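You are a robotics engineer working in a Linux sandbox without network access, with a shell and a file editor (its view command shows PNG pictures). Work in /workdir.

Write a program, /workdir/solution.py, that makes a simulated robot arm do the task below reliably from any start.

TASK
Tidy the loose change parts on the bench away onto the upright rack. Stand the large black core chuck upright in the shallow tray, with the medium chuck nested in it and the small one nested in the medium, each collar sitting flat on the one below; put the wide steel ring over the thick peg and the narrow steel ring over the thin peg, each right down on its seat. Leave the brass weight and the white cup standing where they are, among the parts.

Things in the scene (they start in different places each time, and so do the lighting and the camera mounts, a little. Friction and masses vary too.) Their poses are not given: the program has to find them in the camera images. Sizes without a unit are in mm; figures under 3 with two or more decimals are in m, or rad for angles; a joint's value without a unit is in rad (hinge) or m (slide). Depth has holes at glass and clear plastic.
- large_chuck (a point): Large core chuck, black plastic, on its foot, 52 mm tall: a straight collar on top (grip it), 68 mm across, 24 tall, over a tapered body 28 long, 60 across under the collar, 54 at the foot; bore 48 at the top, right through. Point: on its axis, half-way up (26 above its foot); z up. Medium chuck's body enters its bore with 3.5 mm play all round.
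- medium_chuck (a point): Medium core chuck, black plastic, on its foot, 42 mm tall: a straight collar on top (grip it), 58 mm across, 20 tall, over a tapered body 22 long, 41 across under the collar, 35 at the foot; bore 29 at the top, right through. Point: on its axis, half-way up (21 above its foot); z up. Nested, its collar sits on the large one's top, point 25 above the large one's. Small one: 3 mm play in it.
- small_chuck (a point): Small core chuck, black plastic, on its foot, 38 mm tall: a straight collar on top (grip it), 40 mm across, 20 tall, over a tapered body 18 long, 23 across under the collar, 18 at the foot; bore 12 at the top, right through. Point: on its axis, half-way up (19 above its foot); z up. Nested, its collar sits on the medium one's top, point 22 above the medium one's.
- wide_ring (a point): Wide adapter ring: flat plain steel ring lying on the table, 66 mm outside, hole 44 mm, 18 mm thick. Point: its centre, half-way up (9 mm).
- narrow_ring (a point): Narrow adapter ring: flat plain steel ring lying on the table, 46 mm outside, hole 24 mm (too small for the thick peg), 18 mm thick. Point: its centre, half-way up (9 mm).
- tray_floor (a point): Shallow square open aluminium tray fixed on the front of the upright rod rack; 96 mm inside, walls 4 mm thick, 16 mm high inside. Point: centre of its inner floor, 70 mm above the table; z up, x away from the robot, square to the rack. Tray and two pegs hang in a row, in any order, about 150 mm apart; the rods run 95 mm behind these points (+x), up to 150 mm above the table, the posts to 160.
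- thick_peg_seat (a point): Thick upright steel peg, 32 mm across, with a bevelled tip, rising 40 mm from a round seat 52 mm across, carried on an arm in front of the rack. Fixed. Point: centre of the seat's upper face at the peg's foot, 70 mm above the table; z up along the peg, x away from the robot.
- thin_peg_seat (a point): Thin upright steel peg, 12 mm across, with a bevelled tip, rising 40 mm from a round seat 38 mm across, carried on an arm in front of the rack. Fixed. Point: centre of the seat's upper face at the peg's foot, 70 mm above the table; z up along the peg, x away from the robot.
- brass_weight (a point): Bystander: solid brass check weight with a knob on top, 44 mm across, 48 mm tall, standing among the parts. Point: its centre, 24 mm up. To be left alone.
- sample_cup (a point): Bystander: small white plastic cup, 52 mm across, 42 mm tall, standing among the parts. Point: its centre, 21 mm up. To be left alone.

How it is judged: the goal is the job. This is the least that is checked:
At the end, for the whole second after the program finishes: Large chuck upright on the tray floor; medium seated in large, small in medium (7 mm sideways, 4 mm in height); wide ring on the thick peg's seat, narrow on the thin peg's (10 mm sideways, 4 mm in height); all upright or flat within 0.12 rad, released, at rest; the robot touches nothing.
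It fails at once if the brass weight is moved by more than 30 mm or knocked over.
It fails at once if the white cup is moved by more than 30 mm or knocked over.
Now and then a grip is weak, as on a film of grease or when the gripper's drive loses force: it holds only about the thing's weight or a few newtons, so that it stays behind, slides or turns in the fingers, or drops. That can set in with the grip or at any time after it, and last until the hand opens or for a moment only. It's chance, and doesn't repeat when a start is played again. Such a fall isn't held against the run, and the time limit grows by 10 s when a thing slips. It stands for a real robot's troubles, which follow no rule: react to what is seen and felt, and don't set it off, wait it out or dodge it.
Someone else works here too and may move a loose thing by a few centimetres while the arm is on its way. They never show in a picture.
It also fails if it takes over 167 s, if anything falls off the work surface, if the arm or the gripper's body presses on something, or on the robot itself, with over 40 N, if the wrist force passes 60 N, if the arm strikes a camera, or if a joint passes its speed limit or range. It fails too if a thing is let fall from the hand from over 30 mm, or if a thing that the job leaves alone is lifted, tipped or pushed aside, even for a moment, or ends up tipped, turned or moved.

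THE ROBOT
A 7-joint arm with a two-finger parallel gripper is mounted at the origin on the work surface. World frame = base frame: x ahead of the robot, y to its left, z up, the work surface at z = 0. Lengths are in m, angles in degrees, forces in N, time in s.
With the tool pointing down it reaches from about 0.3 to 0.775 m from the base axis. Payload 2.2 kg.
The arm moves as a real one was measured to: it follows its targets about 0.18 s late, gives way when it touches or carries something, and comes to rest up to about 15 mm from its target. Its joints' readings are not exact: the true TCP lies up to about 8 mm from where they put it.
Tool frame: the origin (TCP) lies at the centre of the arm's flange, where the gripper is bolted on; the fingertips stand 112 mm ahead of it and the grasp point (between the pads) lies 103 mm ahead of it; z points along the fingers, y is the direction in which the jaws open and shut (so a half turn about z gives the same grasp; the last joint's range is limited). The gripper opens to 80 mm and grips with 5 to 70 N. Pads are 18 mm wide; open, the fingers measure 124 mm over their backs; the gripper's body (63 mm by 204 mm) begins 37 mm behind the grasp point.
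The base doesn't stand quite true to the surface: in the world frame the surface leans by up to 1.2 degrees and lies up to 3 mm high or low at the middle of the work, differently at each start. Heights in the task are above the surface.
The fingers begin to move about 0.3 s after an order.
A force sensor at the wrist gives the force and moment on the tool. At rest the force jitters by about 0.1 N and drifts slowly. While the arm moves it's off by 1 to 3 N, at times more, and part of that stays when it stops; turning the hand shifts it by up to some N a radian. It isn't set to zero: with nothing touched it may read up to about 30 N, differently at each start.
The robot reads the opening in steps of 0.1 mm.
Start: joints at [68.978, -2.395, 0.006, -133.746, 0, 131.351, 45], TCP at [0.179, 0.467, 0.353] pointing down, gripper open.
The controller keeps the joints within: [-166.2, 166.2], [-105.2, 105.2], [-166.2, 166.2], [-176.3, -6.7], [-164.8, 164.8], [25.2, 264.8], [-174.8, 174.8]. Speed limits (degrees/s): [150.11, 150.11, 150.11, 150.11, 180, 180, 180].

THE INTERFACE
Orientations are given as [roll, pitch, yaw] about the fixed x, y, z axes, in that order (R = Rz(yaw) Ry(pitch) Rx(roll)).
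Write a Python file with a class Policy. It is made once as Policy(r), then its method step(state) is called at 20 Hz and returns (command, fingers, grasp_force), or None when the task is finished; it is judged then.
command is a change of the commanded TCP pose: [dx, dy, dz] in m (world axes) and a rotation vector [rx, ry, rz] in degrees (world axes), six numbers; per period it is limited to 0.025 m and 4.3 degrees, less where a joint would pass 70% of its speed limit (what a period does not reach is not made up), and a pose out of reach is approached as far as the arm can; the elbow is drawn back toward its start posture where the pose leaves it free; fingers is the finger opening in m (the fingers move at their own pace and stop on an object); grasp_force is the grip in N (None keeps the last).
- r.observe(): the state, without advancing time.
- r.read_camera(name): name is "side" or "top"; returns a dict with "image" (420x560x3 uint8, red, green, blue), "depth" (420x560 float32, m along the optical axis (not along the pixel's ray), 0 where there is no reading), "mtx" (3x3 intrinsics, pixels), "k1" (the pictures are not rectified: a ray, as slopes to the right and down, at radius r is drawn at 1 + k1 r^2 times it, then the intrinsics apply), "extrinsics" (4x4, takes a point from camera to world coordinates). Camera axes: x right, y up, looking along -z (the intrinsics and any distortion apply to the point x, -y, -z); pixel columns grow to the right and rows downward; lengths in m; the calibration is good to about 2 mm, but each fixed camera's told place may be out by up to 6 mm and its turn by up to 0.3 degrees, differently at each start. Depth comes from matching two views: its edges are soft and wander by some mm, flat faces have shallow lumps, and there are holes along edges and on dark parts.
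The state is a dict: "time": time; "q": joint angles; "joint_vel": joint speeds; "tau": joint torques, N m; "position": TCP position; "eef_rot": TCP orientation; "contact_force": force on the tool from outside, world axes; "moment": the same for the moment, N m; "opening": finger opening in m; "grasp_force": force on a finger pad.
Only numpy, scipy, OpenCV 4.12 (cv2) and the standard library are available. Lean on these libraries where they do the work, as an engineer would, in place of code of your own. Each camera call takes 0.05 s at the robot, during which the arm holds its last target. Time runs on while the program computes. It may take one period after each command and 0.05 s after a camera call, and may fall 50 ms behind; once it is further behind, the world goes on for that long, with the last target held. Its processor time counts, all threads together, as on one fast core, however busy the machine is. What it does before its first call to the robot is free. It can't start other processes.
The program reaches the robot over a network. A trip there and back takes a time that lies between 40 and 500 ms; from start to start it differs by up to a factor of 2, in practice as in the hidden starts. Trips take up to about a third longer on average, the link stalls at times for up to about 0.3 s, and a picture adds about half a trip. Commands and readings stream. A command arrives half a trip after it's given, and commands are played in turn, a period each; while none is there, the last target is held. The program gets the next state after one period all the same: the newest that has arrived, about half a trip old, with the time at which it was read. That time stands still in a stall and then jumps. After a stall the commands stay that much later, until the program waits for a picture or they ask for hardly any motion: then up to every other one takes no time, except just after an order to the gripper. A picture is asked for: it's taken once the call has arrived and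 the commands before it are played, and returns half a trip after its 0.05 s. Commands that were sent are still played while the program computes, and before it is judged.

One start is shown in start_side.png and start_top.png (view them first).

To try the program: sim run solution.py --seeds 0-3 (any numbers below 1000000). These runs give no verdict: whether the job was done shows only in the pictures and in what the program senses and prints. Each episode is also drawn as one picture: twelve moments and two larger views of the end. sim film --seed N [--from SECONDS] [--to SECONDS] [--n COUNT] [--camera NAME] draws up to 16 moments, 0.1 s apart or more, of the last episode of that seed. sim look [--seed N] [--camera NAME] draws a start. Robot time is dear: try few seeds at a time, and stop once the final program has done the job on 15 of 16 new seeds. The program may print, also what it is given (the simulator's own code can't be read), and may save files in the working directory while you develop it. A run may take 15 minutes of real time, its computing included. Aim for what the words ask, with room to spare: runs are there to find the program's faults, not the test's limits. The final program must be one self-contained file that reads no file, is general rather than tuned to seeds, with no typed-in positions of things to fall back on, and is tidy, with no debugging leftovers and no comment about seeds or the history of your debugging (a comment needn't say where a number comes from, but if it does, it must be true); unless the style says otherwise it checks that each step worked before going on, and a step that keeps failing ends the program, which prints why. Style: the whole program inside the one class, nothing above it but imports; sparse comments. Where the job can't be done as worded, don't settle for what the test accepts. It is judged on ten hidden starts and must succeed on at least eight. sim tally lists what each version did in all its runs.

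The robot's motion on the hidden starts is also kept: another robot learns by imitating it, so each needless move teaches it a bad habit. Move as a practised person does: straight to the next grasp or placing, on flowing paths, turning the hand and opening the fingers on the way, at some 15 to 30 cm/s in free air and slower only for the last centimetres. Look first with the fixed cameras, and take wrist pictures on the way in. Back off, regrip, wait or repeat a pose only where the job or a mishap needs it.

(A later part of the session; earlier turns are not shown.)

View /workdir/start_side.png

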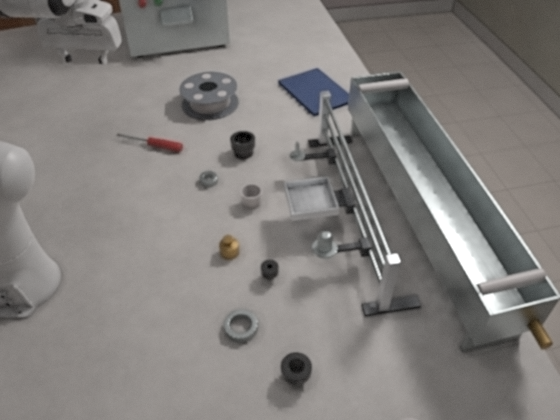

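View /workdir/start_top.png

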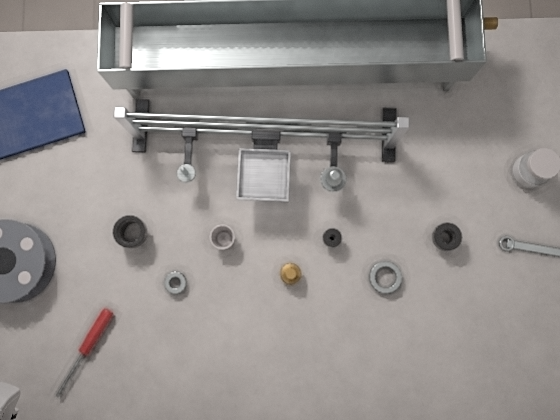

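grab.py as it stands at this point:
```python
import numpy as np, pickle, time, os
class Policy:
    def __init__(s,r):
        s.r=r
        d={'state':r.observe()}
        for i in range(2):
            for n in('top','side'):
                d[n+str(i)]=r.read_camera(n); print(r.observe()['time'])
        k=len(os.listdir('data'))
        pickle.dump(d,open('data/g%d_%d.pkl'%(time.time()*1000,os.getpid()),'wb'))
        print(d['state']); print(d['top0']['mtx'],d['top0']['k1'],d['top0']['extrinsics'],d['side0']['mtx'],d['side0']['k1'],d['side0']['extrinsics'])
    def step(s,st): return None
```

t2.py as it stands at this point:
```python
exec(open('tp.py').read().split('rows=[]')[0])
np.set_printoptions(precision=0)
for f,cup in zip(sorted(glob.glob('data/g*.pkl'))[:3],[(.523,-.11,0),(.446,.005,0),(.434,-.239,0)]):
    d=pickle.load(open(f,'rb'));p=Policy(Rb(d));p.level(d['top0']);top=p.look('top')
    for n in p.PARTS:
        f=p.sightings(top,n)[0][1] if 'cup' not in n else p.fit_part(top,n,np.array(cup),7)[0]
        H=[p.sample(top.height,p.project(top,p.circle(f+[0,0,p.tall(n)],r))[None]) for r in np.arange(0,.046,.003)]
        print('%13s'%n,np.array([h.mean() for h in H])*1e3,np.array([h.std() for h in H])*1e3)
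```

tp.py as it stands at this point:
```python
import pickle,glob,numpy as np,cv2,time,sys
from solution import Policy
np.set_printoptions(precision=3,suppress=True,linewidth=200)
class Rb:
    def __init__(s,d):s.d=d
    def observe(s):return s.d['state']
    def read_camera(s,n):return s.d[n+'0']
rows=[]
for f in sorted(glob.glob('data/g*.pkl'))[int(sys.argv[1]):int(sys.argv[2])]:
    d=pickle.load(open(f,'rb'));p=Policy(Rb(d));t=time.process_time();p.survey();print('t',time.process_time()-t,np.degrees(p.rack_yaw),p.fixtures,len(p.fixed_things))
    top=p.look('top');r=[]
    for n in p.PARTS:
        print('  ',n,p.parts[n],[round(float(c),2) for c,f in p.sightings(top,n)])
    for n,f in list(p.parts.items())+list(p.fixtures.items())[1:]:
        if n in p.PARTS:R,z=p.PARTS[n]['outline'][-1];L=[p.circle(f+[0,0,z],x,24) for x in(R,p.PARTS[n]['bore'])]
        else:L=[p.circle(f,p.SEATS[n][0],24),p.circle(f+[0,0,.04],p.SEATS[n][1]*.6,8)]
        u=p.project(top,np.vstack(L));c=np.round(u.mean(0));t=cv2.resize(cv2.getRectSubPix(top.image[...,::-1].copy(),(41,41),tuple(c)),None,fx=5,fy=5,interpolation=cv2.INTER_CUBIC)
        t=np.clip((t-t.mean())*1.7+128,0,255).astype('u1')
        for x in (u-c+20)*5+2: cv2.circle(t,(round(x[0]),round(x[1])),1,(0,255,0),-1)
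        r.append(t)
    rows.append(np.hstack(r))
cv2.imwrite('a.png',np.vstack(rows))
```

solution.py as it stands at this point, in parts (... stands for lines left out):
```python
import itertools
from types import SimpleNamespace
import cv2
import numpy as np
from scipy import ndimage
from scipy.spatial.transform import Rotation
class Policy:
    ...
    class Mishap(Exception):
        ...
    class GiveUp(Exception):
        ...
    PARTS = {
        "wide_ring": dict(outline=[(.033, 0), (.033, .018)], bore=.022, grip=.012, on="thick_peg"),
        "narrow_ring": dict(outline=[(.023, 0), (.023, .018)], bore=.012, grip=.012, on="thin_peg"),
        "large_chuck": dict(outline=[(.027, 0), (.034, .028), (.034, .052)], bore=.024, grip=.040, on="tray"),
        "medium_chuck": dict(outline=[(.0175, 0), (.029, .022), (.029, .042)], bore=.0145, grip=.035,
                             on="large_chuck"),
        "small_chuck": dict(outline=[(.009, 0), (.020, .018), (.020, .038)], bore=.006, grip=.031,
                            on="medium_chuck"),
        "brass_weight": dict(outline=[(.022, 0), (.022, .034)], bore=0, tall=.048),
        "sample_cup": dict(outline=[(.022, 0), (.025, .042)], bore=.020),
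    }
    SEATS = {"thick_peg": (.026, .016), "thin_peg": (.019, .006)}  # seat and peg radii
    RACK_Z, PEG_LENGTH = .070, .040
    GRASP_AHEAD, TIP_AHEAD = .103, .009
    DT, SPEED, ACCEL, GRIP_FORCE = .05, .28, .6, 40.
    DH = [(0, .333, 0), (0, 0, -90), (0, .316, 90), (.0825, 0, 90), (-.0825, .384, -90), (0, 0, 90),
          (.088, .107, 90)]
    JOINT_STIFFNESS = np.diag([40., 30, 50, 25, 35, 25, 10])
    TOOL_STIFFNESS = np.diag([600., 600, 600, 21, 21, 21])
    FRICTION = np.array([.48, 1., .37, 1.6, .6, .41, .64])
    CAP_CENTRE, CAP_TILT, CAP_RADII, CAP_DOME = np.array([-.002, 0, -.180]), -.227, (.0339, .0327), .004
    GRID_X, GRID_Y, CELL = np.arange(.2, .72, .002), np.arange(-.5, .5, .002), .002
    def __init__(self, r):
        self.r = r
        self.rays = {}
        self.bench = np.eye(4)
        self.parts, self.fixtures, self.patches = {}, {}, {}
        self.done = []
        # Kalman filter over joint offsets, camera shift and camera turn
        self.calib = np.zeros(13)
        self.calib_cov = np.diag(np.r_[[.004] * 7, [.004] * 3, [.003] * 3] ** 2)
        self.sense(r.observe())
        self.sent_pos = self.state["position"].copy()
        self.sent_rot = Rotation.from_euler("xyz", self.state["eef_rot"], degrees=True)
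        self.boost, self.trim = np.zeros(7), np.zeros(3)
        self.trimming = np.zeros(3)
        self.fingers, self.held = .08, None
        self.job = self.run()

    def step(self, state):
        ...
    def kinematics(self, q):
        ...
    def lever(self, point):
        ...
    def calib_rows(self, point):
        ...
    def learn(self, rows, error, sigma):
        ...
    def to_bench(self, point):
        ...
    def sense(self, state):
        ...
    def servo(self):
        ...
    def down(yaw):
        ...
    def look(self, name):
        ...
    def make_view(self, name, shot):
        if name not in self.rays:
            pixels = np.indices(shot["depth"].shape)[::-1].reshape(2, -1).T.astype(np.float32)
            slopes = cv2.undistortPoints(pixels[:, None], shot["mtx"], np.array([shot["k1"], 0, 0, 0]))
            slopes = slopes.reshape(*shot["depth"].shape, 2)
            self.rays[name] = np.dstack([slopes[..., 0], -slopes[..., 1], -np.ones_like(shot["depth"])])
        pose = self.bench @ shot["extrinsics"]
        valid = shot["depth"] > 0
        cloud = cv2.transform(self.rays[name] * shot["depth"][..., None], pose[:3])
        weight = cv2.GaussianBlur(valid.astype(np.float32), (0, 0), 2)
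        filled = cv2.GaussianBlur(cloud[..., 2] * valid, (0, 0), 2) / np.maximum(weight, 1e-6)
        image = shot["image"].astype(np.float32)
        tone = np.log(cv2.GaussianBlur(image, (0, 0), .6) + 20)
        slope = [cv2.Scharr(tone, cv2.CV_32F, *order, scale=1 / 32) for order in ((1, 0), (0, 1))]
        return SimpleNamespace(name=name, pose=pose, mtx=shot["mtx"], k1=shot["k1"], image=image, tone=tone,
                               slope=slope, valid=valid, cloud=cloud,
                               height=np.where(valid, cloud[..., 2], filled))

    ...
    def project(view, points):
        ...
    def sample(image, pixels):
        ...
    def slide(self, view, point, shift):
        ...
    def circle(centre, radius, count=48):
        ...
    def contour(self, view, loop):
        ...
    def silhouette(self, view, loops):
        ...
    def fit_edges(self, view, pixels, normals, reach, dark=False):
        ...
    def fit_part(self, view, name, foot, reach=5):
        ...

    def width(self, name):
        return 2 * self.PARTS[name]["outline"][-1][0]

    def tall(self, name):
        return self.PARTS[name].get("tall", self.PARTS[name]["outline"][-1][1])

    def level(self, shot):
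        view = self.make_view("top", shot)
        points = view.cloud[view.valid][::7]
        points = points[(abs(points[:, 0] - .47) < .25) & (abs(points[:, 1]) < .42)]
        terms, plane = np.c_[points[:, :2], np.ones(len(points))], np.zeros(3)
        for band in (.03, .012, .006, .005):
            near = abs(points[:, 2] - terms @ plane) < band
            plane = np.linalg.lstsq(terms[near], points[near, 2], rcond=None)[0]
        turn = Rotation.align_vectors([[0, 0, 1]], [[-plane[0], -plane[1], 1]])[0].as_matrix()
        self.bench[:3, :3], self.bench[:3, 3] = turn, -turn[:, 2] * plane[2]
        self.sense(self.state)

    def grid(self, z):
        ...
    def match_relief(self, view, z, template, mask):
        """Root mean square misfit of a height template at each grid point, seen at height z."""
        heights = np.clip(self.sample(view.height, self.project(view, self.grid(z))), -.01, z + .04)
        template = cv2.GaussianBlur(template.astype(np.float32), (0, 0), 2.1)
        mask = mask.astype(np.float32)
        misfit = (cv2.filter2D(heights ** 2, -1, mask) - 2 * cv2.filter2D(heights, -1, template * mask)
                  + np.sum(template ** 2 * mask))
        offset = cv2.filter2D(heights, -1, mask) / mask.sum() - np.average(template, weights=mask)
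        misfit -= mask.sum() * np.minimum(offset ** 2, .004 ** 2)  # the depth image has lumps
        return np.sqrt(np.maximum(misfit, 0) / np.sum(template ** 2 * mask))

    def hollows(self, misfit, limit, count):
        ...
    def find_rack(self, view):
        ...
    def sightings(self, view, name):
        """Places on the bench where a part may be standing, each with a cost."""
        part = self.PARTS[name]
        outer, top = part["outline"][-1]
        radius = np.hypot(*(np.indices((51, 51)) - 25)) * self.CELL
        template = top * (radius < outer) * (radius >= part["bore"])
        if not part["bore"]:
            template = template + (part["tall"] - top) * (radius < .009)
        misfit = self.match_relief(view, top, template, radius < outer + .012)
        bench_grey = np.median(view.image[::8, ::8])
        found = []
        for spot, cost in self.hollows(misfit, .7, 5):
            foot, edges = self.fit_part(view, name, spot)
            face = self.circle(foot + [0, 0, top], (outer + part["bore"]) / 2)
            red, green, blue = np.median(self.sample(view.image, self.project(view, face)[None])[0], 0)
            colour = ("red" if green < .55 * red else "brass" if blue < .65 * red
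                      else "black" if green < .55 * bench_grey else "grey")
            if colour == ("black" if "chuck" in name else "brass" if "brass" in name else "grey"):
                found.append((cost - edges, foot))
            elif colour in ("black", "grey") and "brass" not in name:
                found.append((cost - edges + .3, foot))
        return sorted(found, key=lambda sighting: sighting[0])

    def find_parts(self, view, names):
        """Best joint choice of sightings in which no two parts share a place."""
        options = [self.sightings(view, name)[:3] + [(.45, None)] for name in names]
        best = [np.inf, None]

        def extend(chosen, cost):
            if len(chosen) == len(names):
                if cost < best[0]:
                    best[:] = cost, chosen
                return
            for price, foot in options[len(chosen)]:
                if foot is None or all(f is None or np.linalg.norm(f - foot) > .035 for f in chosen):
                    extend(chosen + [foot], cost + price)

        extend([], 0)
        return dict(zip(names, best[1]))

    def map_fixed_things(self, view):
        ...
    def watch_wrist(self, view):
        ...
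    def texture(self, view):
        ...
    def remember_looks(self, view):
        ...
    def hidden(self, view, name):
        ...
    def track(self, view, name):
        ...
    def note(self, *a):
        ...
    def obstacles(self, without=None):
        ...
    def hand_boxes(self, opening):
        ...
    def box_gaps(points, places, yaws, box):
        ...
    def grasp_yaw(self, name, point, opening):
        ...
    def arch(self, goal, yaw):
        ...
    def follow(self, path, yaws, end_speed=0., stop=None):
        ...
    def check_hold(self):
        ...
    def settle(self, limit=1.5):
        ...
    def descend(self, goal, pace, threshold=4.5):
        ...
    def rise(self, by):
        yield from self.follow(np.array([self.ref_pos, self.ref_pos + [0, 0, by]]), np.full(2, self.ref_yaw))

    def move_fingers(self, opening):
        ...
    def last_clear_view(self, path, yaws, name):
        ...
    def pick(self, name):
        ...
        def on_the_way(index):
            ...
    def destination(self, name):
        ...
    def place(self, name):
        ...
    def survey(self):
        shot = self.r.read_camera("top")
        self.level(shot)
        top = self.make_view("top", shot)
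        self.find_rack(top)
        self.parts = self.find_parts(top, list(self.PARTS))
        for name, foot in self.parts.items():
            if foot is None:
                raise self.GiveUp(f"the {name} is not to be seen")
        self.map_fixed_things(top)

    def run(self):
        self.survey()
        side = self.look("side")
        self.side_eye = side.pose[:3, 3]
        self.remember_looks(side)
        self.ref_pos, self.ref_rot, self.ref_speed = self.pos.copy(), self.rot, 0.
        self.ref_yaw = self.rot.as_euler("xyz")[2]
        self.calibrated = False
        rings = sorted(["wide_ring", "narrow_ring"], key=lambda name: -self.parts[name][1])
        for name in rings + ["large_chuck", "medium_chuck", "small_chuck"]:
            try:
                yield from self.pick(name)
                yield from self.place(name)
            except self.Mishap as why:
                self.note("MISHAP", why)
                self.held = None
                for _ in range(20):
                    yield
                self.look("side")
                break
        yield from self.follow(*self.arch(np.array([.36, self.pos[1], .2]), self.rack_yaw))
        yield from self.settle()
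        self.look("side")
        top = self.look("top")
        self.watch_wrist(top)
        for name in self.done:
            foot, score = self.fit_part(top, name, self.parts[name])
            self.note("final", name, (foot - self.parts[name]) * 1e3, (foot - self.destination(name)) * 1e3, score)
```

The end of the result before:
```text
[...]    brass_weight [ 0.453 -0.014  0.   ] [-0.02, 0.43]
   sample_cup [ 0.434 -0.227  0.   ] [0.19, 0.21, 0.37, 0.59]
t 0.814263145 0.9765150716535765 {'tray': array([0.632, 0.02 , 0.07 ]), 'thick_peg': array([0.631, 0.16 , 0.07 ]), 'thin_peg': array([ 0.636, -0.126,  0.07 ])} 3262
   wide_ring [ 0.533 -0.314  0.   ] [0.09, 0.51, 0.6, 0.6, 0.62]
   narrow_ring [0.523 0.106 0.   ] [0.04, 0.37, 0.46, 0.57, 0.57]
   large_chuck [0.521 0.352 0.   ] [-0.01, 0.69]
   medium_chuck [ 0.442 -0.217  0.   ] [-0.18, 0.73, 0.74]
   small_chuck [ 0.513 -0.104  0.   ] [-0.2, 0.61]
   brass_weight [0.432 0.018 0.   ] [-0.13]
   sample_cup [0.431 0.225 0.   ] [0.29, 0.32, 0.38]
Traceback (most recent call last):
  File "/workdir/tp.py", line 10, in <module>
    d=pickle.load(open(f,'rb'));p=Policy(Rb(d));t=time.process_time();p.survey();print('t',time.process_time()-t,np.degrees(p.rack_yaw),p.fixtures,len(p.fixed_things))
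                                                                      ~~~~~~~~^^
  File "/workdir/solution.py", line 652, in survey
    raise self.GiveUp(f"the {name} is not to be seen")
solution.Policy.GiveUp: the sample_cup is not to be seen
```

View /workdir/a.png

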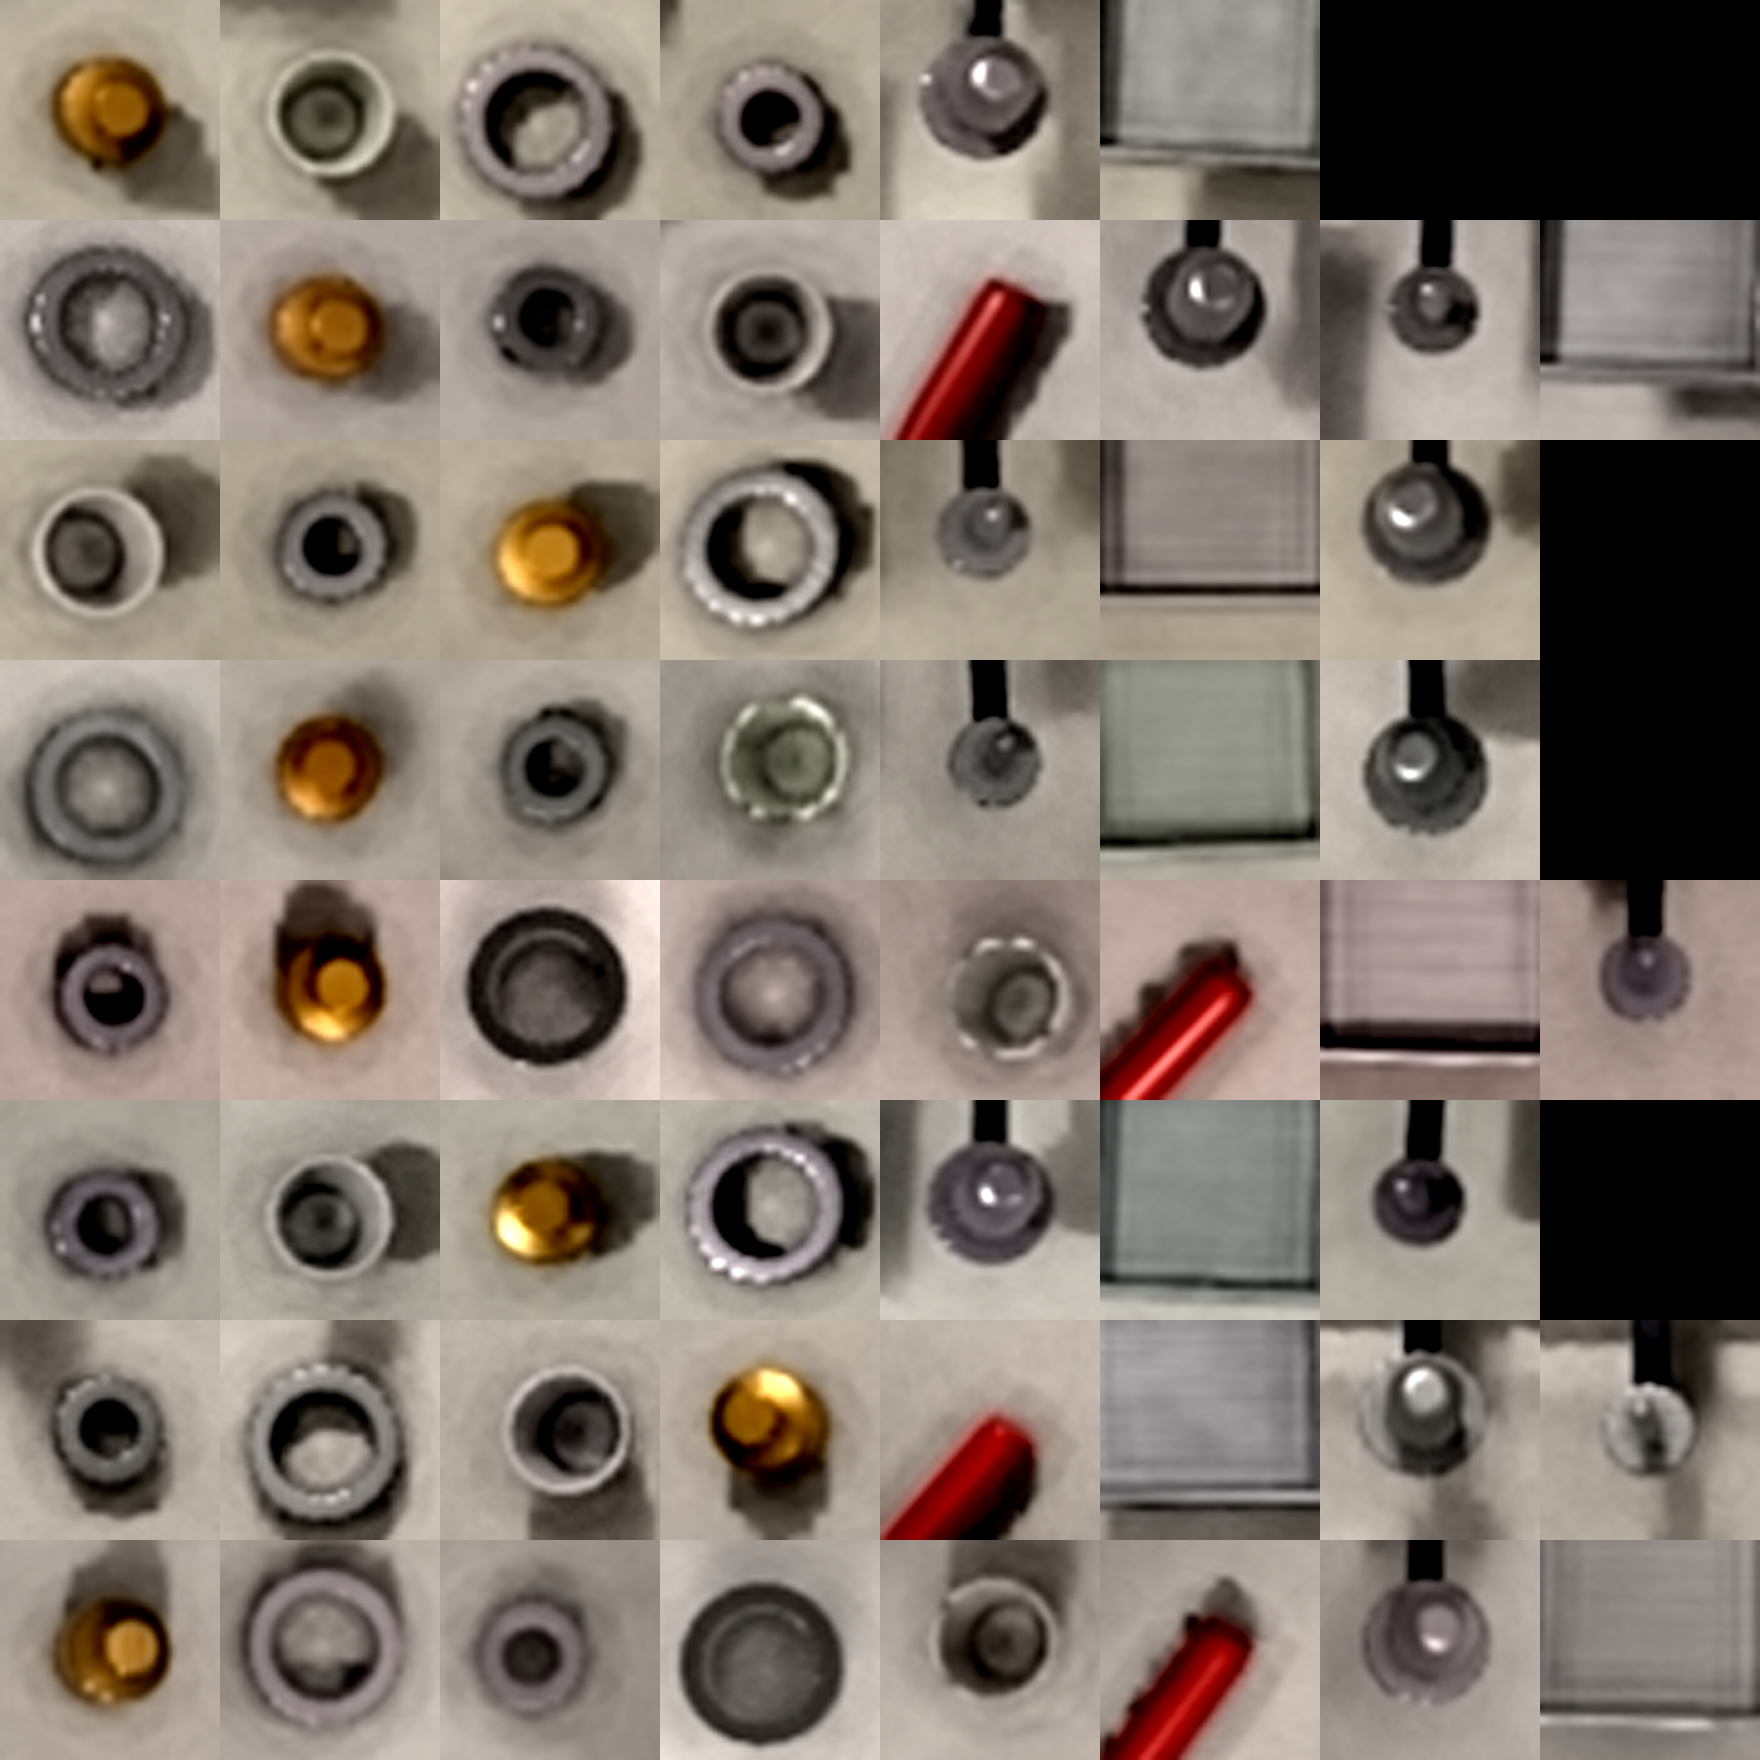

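```bash
cd /workdir; cat > grab.py <<'E'
import pickle, time, os
class Policy:
    def __init__(s,r):
        d={'state':r.observe()}
        for n in('top','side'): d[n+'0']=r.read_camera(n)
        pickle.dump(d,open('data/g%d_%d.pkl'%(time.time()*1000,os.getpid()),'wb'))
    def step(s,st): return None
E
sim run grab.py --seeds 8-31 | tail -1
python3 - <<'E'
s=open('solution.py').read()
s=s.replace('''        template = cv2.GaussianBlur(template.astype(np.float32), (0, 0), 2.1)
''','''        heights = cv2.GaussianBlur(heights, (0, 0), 2)
        template = cv2.GaussianBlur(template.astype(np.float32), (0, 0), 3.1)
''')
s=s.replace("radius < outer + .012)","radius < outer + .016)").replace("bore=.020),","bore=.019),")
open('solution.py','w').write(s)
E
cat > t2.py <<'E'
exec(open('tp.py').read().split('rows=[]')[0])
np.set_printoptions(precision=2)
for f in sorted(glob.glob('data/g*.pkl')):
    d=pickle.load(open(f,'rb'));p=Policy(Rb(d));p.level(d['top0']);top=p.look('top');side=p.look('side')
    fp=p.fit_part;o=''
    for n in ('wide_ring','narrow_ring','sample_cup'):
        o+=' | '
        for c,f in p.sightings(top,n)[:2]:
            e=p.fit_part(top,n,f,1)[1]
            h=np.percentile(p.sample(side.height,p.project(side,np.vstack([p.circle(f+[0,0,.03],r) for r in(.01,.017,.024)]))[None]),90)
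            o+='[%.2f %5.2f] m%.2f e%.2f h%2.0f  '%(f[0],f[1],c+e,e,h*1e3)
    print(o)
E
python3 t2.py
```

```text
24 run
 | [0.53  0.09] m0.48 e0.27 h-3  [0.71  0.48] m0.55 e0.12 h-0   | [0.43  0.21] m0.28 e0.34 h-1  [0.66 -0.25] m0.55 e0.08 h-13   | [0.52 -0.11] m0.33 e0.28 h16  [0.42  0.20] m0.57 e0.25 h 1  
 | [0.53 -0.31] m0.29 e0.24 h 5  [0.71  0.50] m0.60 e0.11 h 4   | [0.54 -0.10] m0.26 e0.29 h 4  [0.50 -0.43] m0.44 e0.22 h-4   | [0.44  0.01] m0.33 e0.31 h21  [0.52 -0.30] m0.50 e0.22 h 5  
 | [0.53  0.32] m0.33 e0.34 h 5  [0.69 -0.26] m0.54 e0.08 h-4   | [0.54 -0.11] m0.22 e0.32 h10  [0.27  0.49] m0.54 e0.10 h-1   | [0.53  0.31] m0.41 e0.30 h 7  [0.43 -0.23] m0.38 e0.25 h23  
 | [0.53 -0.31] m0.23 e0.24 h24  [0.72 -0.21] m0.54 e0.14 h12   | [0.52  0.11] m0.21 e0.27 h24  [0.71 -0.25] m0.50 e0.23 h42   | [0.43  0.22] m0.44 e0.25 h37  [0.52  0.10] m0.45 e0.23 h24  
 | [0.44  0.22] m0.29 e0.22 h18  [0.54 -0.49] m0.60 e0.10 h 0   | [0.52 -0.33] m0.24 e0.32 h23  [0.71 -0.29] m0.54 e0.23 h16   | [0.53 -0.32] m0.42 e0.25 h21  [0.71 -0.29] m0.59 e0.22 h17  
 | [0.54  0.33] m0.28 e0.34 h15  [0.20 -0.05] m0.55 e0.05 h 4   | [0.44 -0.22] m0.31 e0.29 h19  [0.52 -0.11] m0.50 e0.26 h31   | [0.53  0.33] m0.38 e0.31 h15  [0.52 -0.11] m0.38 e0.25 h31  
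 | [0.53  0.11] m0.29 e0.29 h16  [0.51 -0.49] m0.49 e0.10 h 0   | [0.54 -0.10] m0.23 e0.31 h19  [0.50 -0.49] m0.54 e0.14 h 0   | [0.52 -0.10] m0.39 e0.24 h19  [0.43  0.23] m0.44 e0.28 h28  
 | [0.44 -0.23] m0.25 e0.26 h11  [0.54 -0.46] m0.58 e0.10 h 0   | [0.43  0.01] m0.26 e0.26 h14  [0.71 -0.27] m0.44 e0.20 h34   | [0.45  0.22] m0.28 e0.25 h28  [0.45 -0.23] m0.52 e0.25 h12  
 | [0.45  0.23] m0.37 e0.36 h-2  [0.53 -0.10] m0.50 e0.22 h18   | [0.44 -0.21] m0.35 e0.31 h 3  [0.73  0.28] m0.46 e0.06 h-4   | [0.53 -0.10] m0.30 e0.25 h18  [0.46  0.23] m0.48 e0.33 h-1  
 | [0.46 -0.22] m0.45 e0.31 h20  [0.32 -0.27] m0.57 e0.04 h 4   | [0.51 -0.33] m0.31 e0.28 h19  [0.71  0.30] m0.49 e0.25 h81   | [0.45 -0.22] m0.41 e0.28 h19  [0.51  0.33] m0.46 e0.24 h37  
 | [0.45  0.21] m0.35 e0.26 h 7  [0.21  0.45] m0.51 e0.09 h-1   | [0.43 -0.01] m0.29 e0.33 h14  [0.71 -0.44] m0.52 e0.08 h-0   | [0.44 -0.00] m0.47 e0.26 h12  [0.51 -0.34] m0.53 e0.28 h26  
 | [0.54  0.31] m0.32 e0.25 h11  [0.73 -0.10] m0.59 e0.10 h43   | [0.44  0.01] m0.33 e0.26 h15  [0.60  0.51] m0.50 e0.11 h-2   | [0.53  0.31] m0.40 e0.23 h12  [0.52 -0.33] m0.51 e0.24 h25  
 | [0.52 -0.09] m0.27 e0.35 h23  [0.45  0.50] m0.58 e0.06 h14   | [0.44  0.22] m0.37 e0.37 h22  [0.52 -0.44] m0.49 e0.27 h 8   | [0.44  0.22] m0.45 e0.25 h22  [0.51 -0.31] m0.51 e0.29 h37  
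 | [0.54  0.34] m0.32 e0.47 h17  [0.53 -0.49] m0.46 e0.08 h 0   | [0.44 -0.21] m0.30 e0.29 h21  [0.43 -0.00] m0.49 e0.28 h35   | [0.43 -0.00] m0.27 e0.28 h35  [0.53  0.33] m0.51 e0.36 h17  
 | [0.51 -0.10] m0.36 e0.30 h17  [0.73 -0.23] m0.58 e0.19 h41   | [0.44 -0.21] m0.26 e0.31 h17  [0.73 -0.24] m0.52 e0.26 h53   | [0.44  0.01] m0.33 e0.32 h32  [0.51 -0.10] m0.44 e0.29 h17  
 | [0.52 -0.12] m0.25 e0.37 h18  [0.50  0.49] m0.57 e0.07 h21   | [0.44  0.02] m0.25 e0.29 h14  [0.51 -0.46] m0.50 e0.22 h 0   | [0.52 -0.11] m0.42 e0.31 h18  [0.44 -0.20] m0.45 e0.25 h30  
 | [0.53  0.33] m0.35 e0.24 h23  [0.64  0.32] m0.56 e0.06 h16   | [0.51  0.11] m0.24 e0.25 h19  [0.54 -0.46] m0.53 e0.25 h10   | [0.52  0.32] m0.41 e0.24 h23  [0.45 -0.22] m0.45 e0.27 h34  
 | [0.44 -0.21] m0.32 e0.29 h24  [0.20  0.46] m0.57 e0.10 h17   | [0.54 -0.34] m0.29 e0.33 h25  [0.21 -0.49] m0.46 e0.04 h 0   | [0.52  0.10] m0.36 e0.25 h39  [0.54 -0.33] m0.45 e0.25 h25  
 | [0.53  0.32] m0.27 e0.30 h16  [0.38  0.50] m0.60 e0.07 h 5   | [0.53  0.09] m0.24 e0.22 h22  [0.71  0.27] m0.52 e0.21 h10   | [0.52 -0.10] m0.29 e0.24 h34  [0.53  0.32] m0.53 e0.27 h16  
 | [0.53 -0.10] m0.40 e0.30 h19  [0.54 -0.49] m0.52 e0.11 h 0   | [0.54 -0.32] m0.27 e0.48 h22  [0.72  0.25] m0.40 e0.20 h39   | [0.44  0.01] m0.28 e0.28 h33  [0.54 -0.31] m0.38 e0.35 h21  
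 | [0.54 -0.12] m0.32 e0.30 h-1  [0.73  0.05] m0.57 e0.11 h28   | [0.53  0.10] m0.27 e0.30 h 6  [0.44 -0.02] m0.50 e0.31 h21   | [0.43 -0.02] m0.30 e0.30 h22  [0.53 -0.12] m0.54 e0.29 h-1  
 | [0.53  0.12] m0.41 e0.28 h 2  [0.72 -0.36] m0.56 e0.06 h-4   | [0.45  0.24] m0.28 e0.26 h13  [0.59  0.08] m0.51 e0.04 h-2   | [0.44 -0.21] m0.41 e0.26 h27  [0.45  0.23] m0.49 e0.22 h15  
 | [0.51  0.11] m0.24 e0.31 h18  [0.73 -0.34] m0.56 e0.10 h 9   | [0.44 -0.23] m0.22 e0.29 h20  [0.34  0.30] m0.50 e0.04 h 1   | [0.51  0.10] m0.45 e0.28 h18  [0.53 -0.33] m0.48 e0.27 h29  
 | [0.53 -0.35] m0.47 e0.36 h17  [0.55 -0.49] m0.56 e0.11 h 0   | [0.53  0.33] m0.38 e0.37 h11  [0.55 -0.49] m0.49 e0.16 h 0   | [0.43 -0.22] m0.44 e0.28 h30  [0.53 -0.34] m0.50 e0.32 h16  
 | [0.50 -0.12] m0.29 e0.26 h13  [0.32 -0.31] m0.58 e0.04 h-3   | [0.45 -0.01] m0.32 e0.30 h 1  [0.50 -0.50] m0.54 e0.11 h 0   | [0.50 -0.10] m0.53 e0.25 h13  [0.51 -0.31] m0.53 e0.24 h25  
 | [0.42  0.21] m0.32 e0.29 h21  [0.20  0.35] m0.57 e0.04 h15   | [0.43 -0.23] m0.33 e0.30 h27  [0.52 -0.46] m0.53 e0.22 h 1   | [0.43 -0.22] m0.47 e0.23 h26  [0.42  0.20] m0.52 e0.27 h21  
 | [0.52 -0.10] m0.41 e0.22 h20  [0.24  0.50] m0.61 e0.11 h 6   | [0.52  0.10] m0.28 e0.25 h18  [0.71 -0.31] m0.44 e0.21 h15   | [0.51  0.10] m0.39 e0.19 h17  [0.43 -0.21] m0.57 e0.23 h32  
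 | [0.45 -0.21] m0.30 e0.30 h 2  [0.61 -0.44] m0.60 e0.04 h 0   | [0.46  0.23] m0.29 e0.36 h-0  [0.53 -0.44] m0.52 e0.23 h 0   | [0.45 -0.20] m0.45 e0.28 h 1  [0.45  0.22] m0.52 e0.25 h 0  
 | [0.45 -0.01] m0.31 e0.31 h 9  [0.63  0.23] m0.61 e0.06 h36   | [0.43 -0.22] m0.24 e0.36 h 5  [0.71 -0.27] m0.41 e0.27 h41   | [0.52  0.12] m0.39 e0.31 h24  [0.43 -0.21] m0.45 e0.25 h 5  
 | [0.45  0.01] m0.38 e0.25 h20  [0.54 -0.11] m0.56 e0.23 h36   | [0.51  0.10] m0.34 e0.34 h19  [0.22  0.45] m0.52 e0.10 h15   | [0.53 -0.11] m0.31 e0.29 h37  [0.45  0.01] m0.44 e0.25 h21  
 | [0.44  0.01] m0.31 e0.28 h13  [0.41  0.43] m0.57 e0.04 h 2   | [0.51  0.32] m0.37 e0.33 h 9  [0.49 -0.46] m0.50 e0.25 h 0   | [0.44 -0.00] m0.34 e0.26 h15  [0.52 -0.34] m0.40 e0.27 h26  
 | [0.55  0.11] m0.36 e0.28 h14  [0.26  0.27] m0.58 e0.05 h 2   | [0.53 -0.12] m0.24 e0.33 h12  [0.71  0.27] m0.46 e0.23 h50   | [0.54 -0.31] m0.45 e0.28 h29  [0.53 -0.11] m0.46 e0.26 h10
```

```bash
cd /workdir; python3 - <<'E'
s=open('solution.py').read()
s=s.replace("        self.bench = np.eye(4)\n","        self.frames = {\"top\": np.eye(4), \"side\": np.eye(4)}  # from each camera's world to the bench frame\n        self.bench = self.frames[\"top\"]\n")
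s=s.replace("pose = self.bench @ shot","pose = self.frames[name] @ shot")
s=s.replace('''    def level(self, shot):
        view = self.make_view("top", shot)
''','''    def level(self, name):
        """First picture from a camera, whose frame is set so that the bench lies at z = 0."""
        shot = self.r.read_camera(name)
        view = self.make_view(name, shot)
''')
s=s.replace('''        self.bench[:3, :3], self.bench[:3, 3] = turn, -turn[:, 2] * plane[2]
        self.sense(self.state)
''','''        self.frames[name][:3] = np.c_[turn, -turn[:, 2] * plane[2]]
        return self.make_view(name, shot)
''')
s=s.replace('''        shot = self.r.read_camera("top")
        self.level(shot)
        top = self.make_view("top", shot)
''','''        top, side = self.level("top"), self.level("side")
''')
s=s.replace('''        self.map_fixed_things(top)
''','''        self.map_fixed_things(top)
        shift = np.median([foot - self.fit_part(side, name, foot, reach=9)[0]
                           for name, foot in self.parts.items() if "chuck" in name], 0)
        self.frames["side"][:3, 3] += shift
        side.pose[:3, 3] += shift
        self.side_eye = side.pose[:3, 3]
        self.remember_looks(side)
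        self.sense(self.r.observe())
''')
s=s.replace('''        side = self.look("side")
        self.side_eye = side.pose[:3, 3]
        self.remember_looks(side)
        self.ref_pos,''','''        self.ref_pos,''')
s=s.replace("misfit = self.match_relief(view, top, template","misfit = self.match_relief(view, .8 * top, template").replace("-.01, z + .04)","-.01, z + .05)")
s=s.replace("misfit, .7, 5","misfit, .7, 6").replace("[:3] + [(.45, None)]","[:4] + [(.4, None)]")
s=s.replace('''        for spot, cost in self.hollows(misfit, .7, 6):
            foot, edges = self.fit_part(view, name, spot)
''','''        for spot, cost in self.hollows(misfit, .7, 6):
            foot, edges = self.fit_part(view, name, spot)
            if edges < .15:
                continue
''')
open('solution.py','w').write(s)
s=open('tp.py').read()
s=s.replace("""    for n in p.PARTS:
        print('  ',n,p.parts[n],[round(float(c),2) for c,f in p.sightings(top,n)])""","""    side=p.look('side');print([(p.fit_part(side,n,f,4)[0]-f)[:2]*1e3 for n,f in p.parts.items() if 'chuck' in n or 'ring' in n],p.parts['sample_cup'])""").replace(",p.fixtures,len",",len")
s=s.replace("precision=3","precision=2")
open('tp.py','w').write(s)
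E
python3 tp.py 8 32; cp a.png b.png;python3 tp.py 0 8
```

```text
t 1.0747504940000001 -3.4591783544445387 3317
[array([-1.59,  0.63]), array([-0.  , -2.54]), array([ 0.16, -0.52]), array([-0.82,  1.8 ]), array([0.03, 0.29])] [ 0.53 -0.1   0.  ]
t 1.15445268 -2.5733033431271353 3608
[array([  0.83, -10.62]), array([0.79, 1.65]), array([0., 0.]), array([-0.64, -0.24]), array([0., 0.])] [0.51 0.33 0.  ]
t 1.0315181370000004 -0.5386254593482768 3198
[array([ -6.55, -10.63]), array([0.64, 1.63]), array([2.2 , 0.39]), array([ 0.26, -0.05]), array([-0.23,  0.04])] [ 0.51 -0.34  0.  ]
t 1.116888458 -2.447488758937203 3175
[array([-0.58, -1.37]), array([-0.18,  0.47]), array([0.04, 0.26]), array([ 0.25, -0.38]), array([-1.8 ,  0.82])] [ 0.52 -0.33  0.  ]
t 1.1278389869999996 -2.8065965580132732 3198
[array([  1.89, -11.33]), array([ 0.66, -2.4 ]), array([ 1.32, -0.04]), array([-0.23,  0.06]), array([-1.29, -1.18])] [ 0.51 -0.31  0.  ]
t 1.1255008949999992 -4.339425030243547 3392
[array([-0.45, -2.72]), array([-0.4 ,  1.83]), array([-0.23,  0.05]), array([ 0.55, -0.69]), array([-0.06,  2.24])] [ 0.43 -0.    0.  ]
t 1.1048980949999994 -1.2010359619949005 3160
[array([-0.34, -9.03]), array([0.95, 3.92]), array([ 0.09, -1.11]), array([ 0.32, -0.45]), array([-0.58,  0.13])] [0.44 0.01 0.  ]
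t 1.1398353389999993 -1.3711751471210807 3405
[array([ -1.82, -10.19]), array([-1.76, -0.4 ]), array([0.07, 0.42]), array([-2.97,  1.45]), array([-0.04, -0.36])] [ 0.44 -0.2   0.  ]
t 1.1441784639999995 4.953005806233903 3646
[array([-3.82, -9.27]), array([-0.48, -3.35]), array([-0.65, -0.14]), array([1.47, 1.95]), array([-0.2 , -1.91])] [ 0.45 -0.22  0.  ]
t 1.1545782960000004 1.996436222236175 3392
[array([-5.98, -8.73]), array([0.41, 3.24]), array([ 0.24, -0.06]), array([0.27, 0.23]), array([-0.67,  0.84])] [0.52 0.1  0.  ]
t 1.0527427629999995 0.8545885754519328 3462
[array([-4.62,  8.54]), array([-3.58, 10.91]), array([0., 0.]), array([-0.44,  0.1 ]), array([ 0.13, -0.99])] [ 0.52 -0.1   0.  ]
t 1.1435024920000014 -0.31279939277255425 3316
[array([  2.15, -10.77]), array([ 0.52, -0.28]), array([-0.02, -0.22]), array([-0.28, -0.31]), array([0.53, 1.02])] [0.44 0.01 0.  ]
t 1.094652507000001 1.368692952874913 3060
[array([-9.57, -6.63]), array([-0.43,  0.96]), array([ 0.02, -1.04]), array([ 0.38, -0.08]), array([-1.41,  1.65])] [ 0.43 -0.02  0.  ]
t 0.9869048010000014 -3.4919198233163478 3137
[array([10.79,  2.67]), array([ 0.55, -2.59]), array([-0.85, -0.07]), array([-0.1 , -0.62]), array([-0.04,  0.62])] [ 0.44 -0.21  0.  ]
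t 0.975307278999999 3.284550869020576 3387
[array([ 0.02, -1.37]), array([0.09, 2.48]), array([-0.04, -0.29]), array([0.17, 0.88]), array([-1.36, -0.14])] [ 0.53 -0.33  0.  ]
t 1.0807257579999998 -0.08412821905549135 3331
[array([-8.15, -3.03]), array([-4.57, -1.24]), array([-0.25, -0.25]), array([-0.08,  0.69]), array([-2.04,  0.06])] [ 0.43 -0.22  0.  ]
t 0.9596844279999992 -1.826083590597127 3381
[array([4.22, 9.12]), array([-0.9 , -0.98]), array([ 0.25, -0.94]), array([0.31, 0.36]), array([-0.18,  0.37])] [ 0.51 -0.31  0.  ]
t 0.94887035 -2.9502882281656566 3331
[array([  0.6 , -17.52]), array([-0.25,  3.16]), array([ 0.43, -0.95]), array([0., 0.]), array([-0.72,  0.17])] [ 0.52 -0.32  0.  ]
t 1.003996266999998 1.29222087763102 3359
[array([1.58, 4.3 ]), array([ 1.08, -0.62]), array([ 1.06, -0.28]), array([0., 0.]), array([-2.02, -0.08])] [ 0.43 -0.21  0.  ]
t 0.9221161389999999 3.8410241800724783 3392
[array([-1.26, -1.52]), array([ 0.22, -0.24]), array([0., 0.]), array([-0.12, -1.58]), array([1.45, 2.32])] [ 0.54 -0.33  0.  ]
t 0.977549707999998 -0.7710001498433134 3557
[array([1.84, 1.16]), array([0.32, 2.25]), array([ 0.14, -0.42]), array([ 1.81, -0.68]), array([-1.3 ,  0.54])] [0.52 0.12 0.  ]
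t 0.9747302590000011 0.8939081765321056 3392
[array([-0.57,  1.62]), array([-0.4 ,  1.26]), array([-0.29, -2.1 ]), array([-2.55,  2.37]), array([ 0.24, -0.05])] [ 0.53 -0.11  0.  ]
t 1.0211140610000022 -3.4198121526770353 3217
[array([  2.32, -11.87]), array([1.22, 0.15]), array([ 0.24, -0.94]), array([0.97, 0.92]), array([0.05, 0.25])] [ 0.52 -0.34  0.  ]
t 0.9647377319999997 1.7834731878071504 3313
[array([ -1.29, -11.28]), array([-0.62,  1.44]), array([-0.22,  0.04]), array([-1.26,  0.63]), array([ 0.89, -2.13])] [ 0.54 -0.31  0.  ]
t 1.071909586 -1.6250001021691476 3372
[array([ 1.5 , -1.48]), array([ 0.84, -0.18]), array([0.51, 0.73]), array([-0.25, -0.24]), array([-0.66, -1.88])] [ 0.52 -0.11  0.  ]
t 1.016814604 -0.49856654835064873 3298
[array([ 1.56, -6.79]), array([ 1.35, -1.38]), array([0.44, 1.09]), array([-0.24,  0.05]), array([-0.06, -0.41])] [0.44 0.01 0.  ]
t 0.9307350750000003 -0.414279115798729 3223
[array([-1.75, -0.1 ]), array([-0.7,  0.8]), array([-0.04, -0.38]), array([-0.73,  0.65]), array([ 1.1 , -0.01])] [ 0.43 -0.23  0.  ]
t 1.0564391950000003 0.9765150716535765 3262
[array([-2.35,  2.94]), array([-1.67, -2.42]), array([ 0.67, -3.85]), array([-0.18,  0.04]), array([-1.25,  0.04])] [0.43 0.22 0.  ]
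t 0.9571602859999997 -0.4662826713800425 3698
[array([-0.63, -4.64]), array([2.98, 2.37]), array([-1.48, -0.3 ]), array([ 0.32, -0.05]), array([0., 0.])] [ 0.71 -0.29  0.  ]
t 0.995647956 -2.8772076094859043 3265
[array([-2.27, -1.15]), array([ 0.41, -0.45]), array([ 1.32, -1.37]), array([-1.89, -0.07]), array([-0.05,  1.07])] [ 0.52 -0.11  0.  ]
t 0.9889166259999991 1.561035342917169 3444
[array([-0.62, -2.46]), array([-0.34,  1.87]), array([ 0.19, -0.04]), array([0., 0.]), array([0.42, 0.95])] [0.43 0.23 0.  ]
t 0.961325553 -0.2850642851235497 3292
[array([-1.79,  1.4 ]), array([-0.74, -1.86]), array([ 0.11, -0.86]), array([1.7 , 0.83]), array([-0.86, -0.14])] [0.45 0.22 0.  ]
```

View /workdir/a.png

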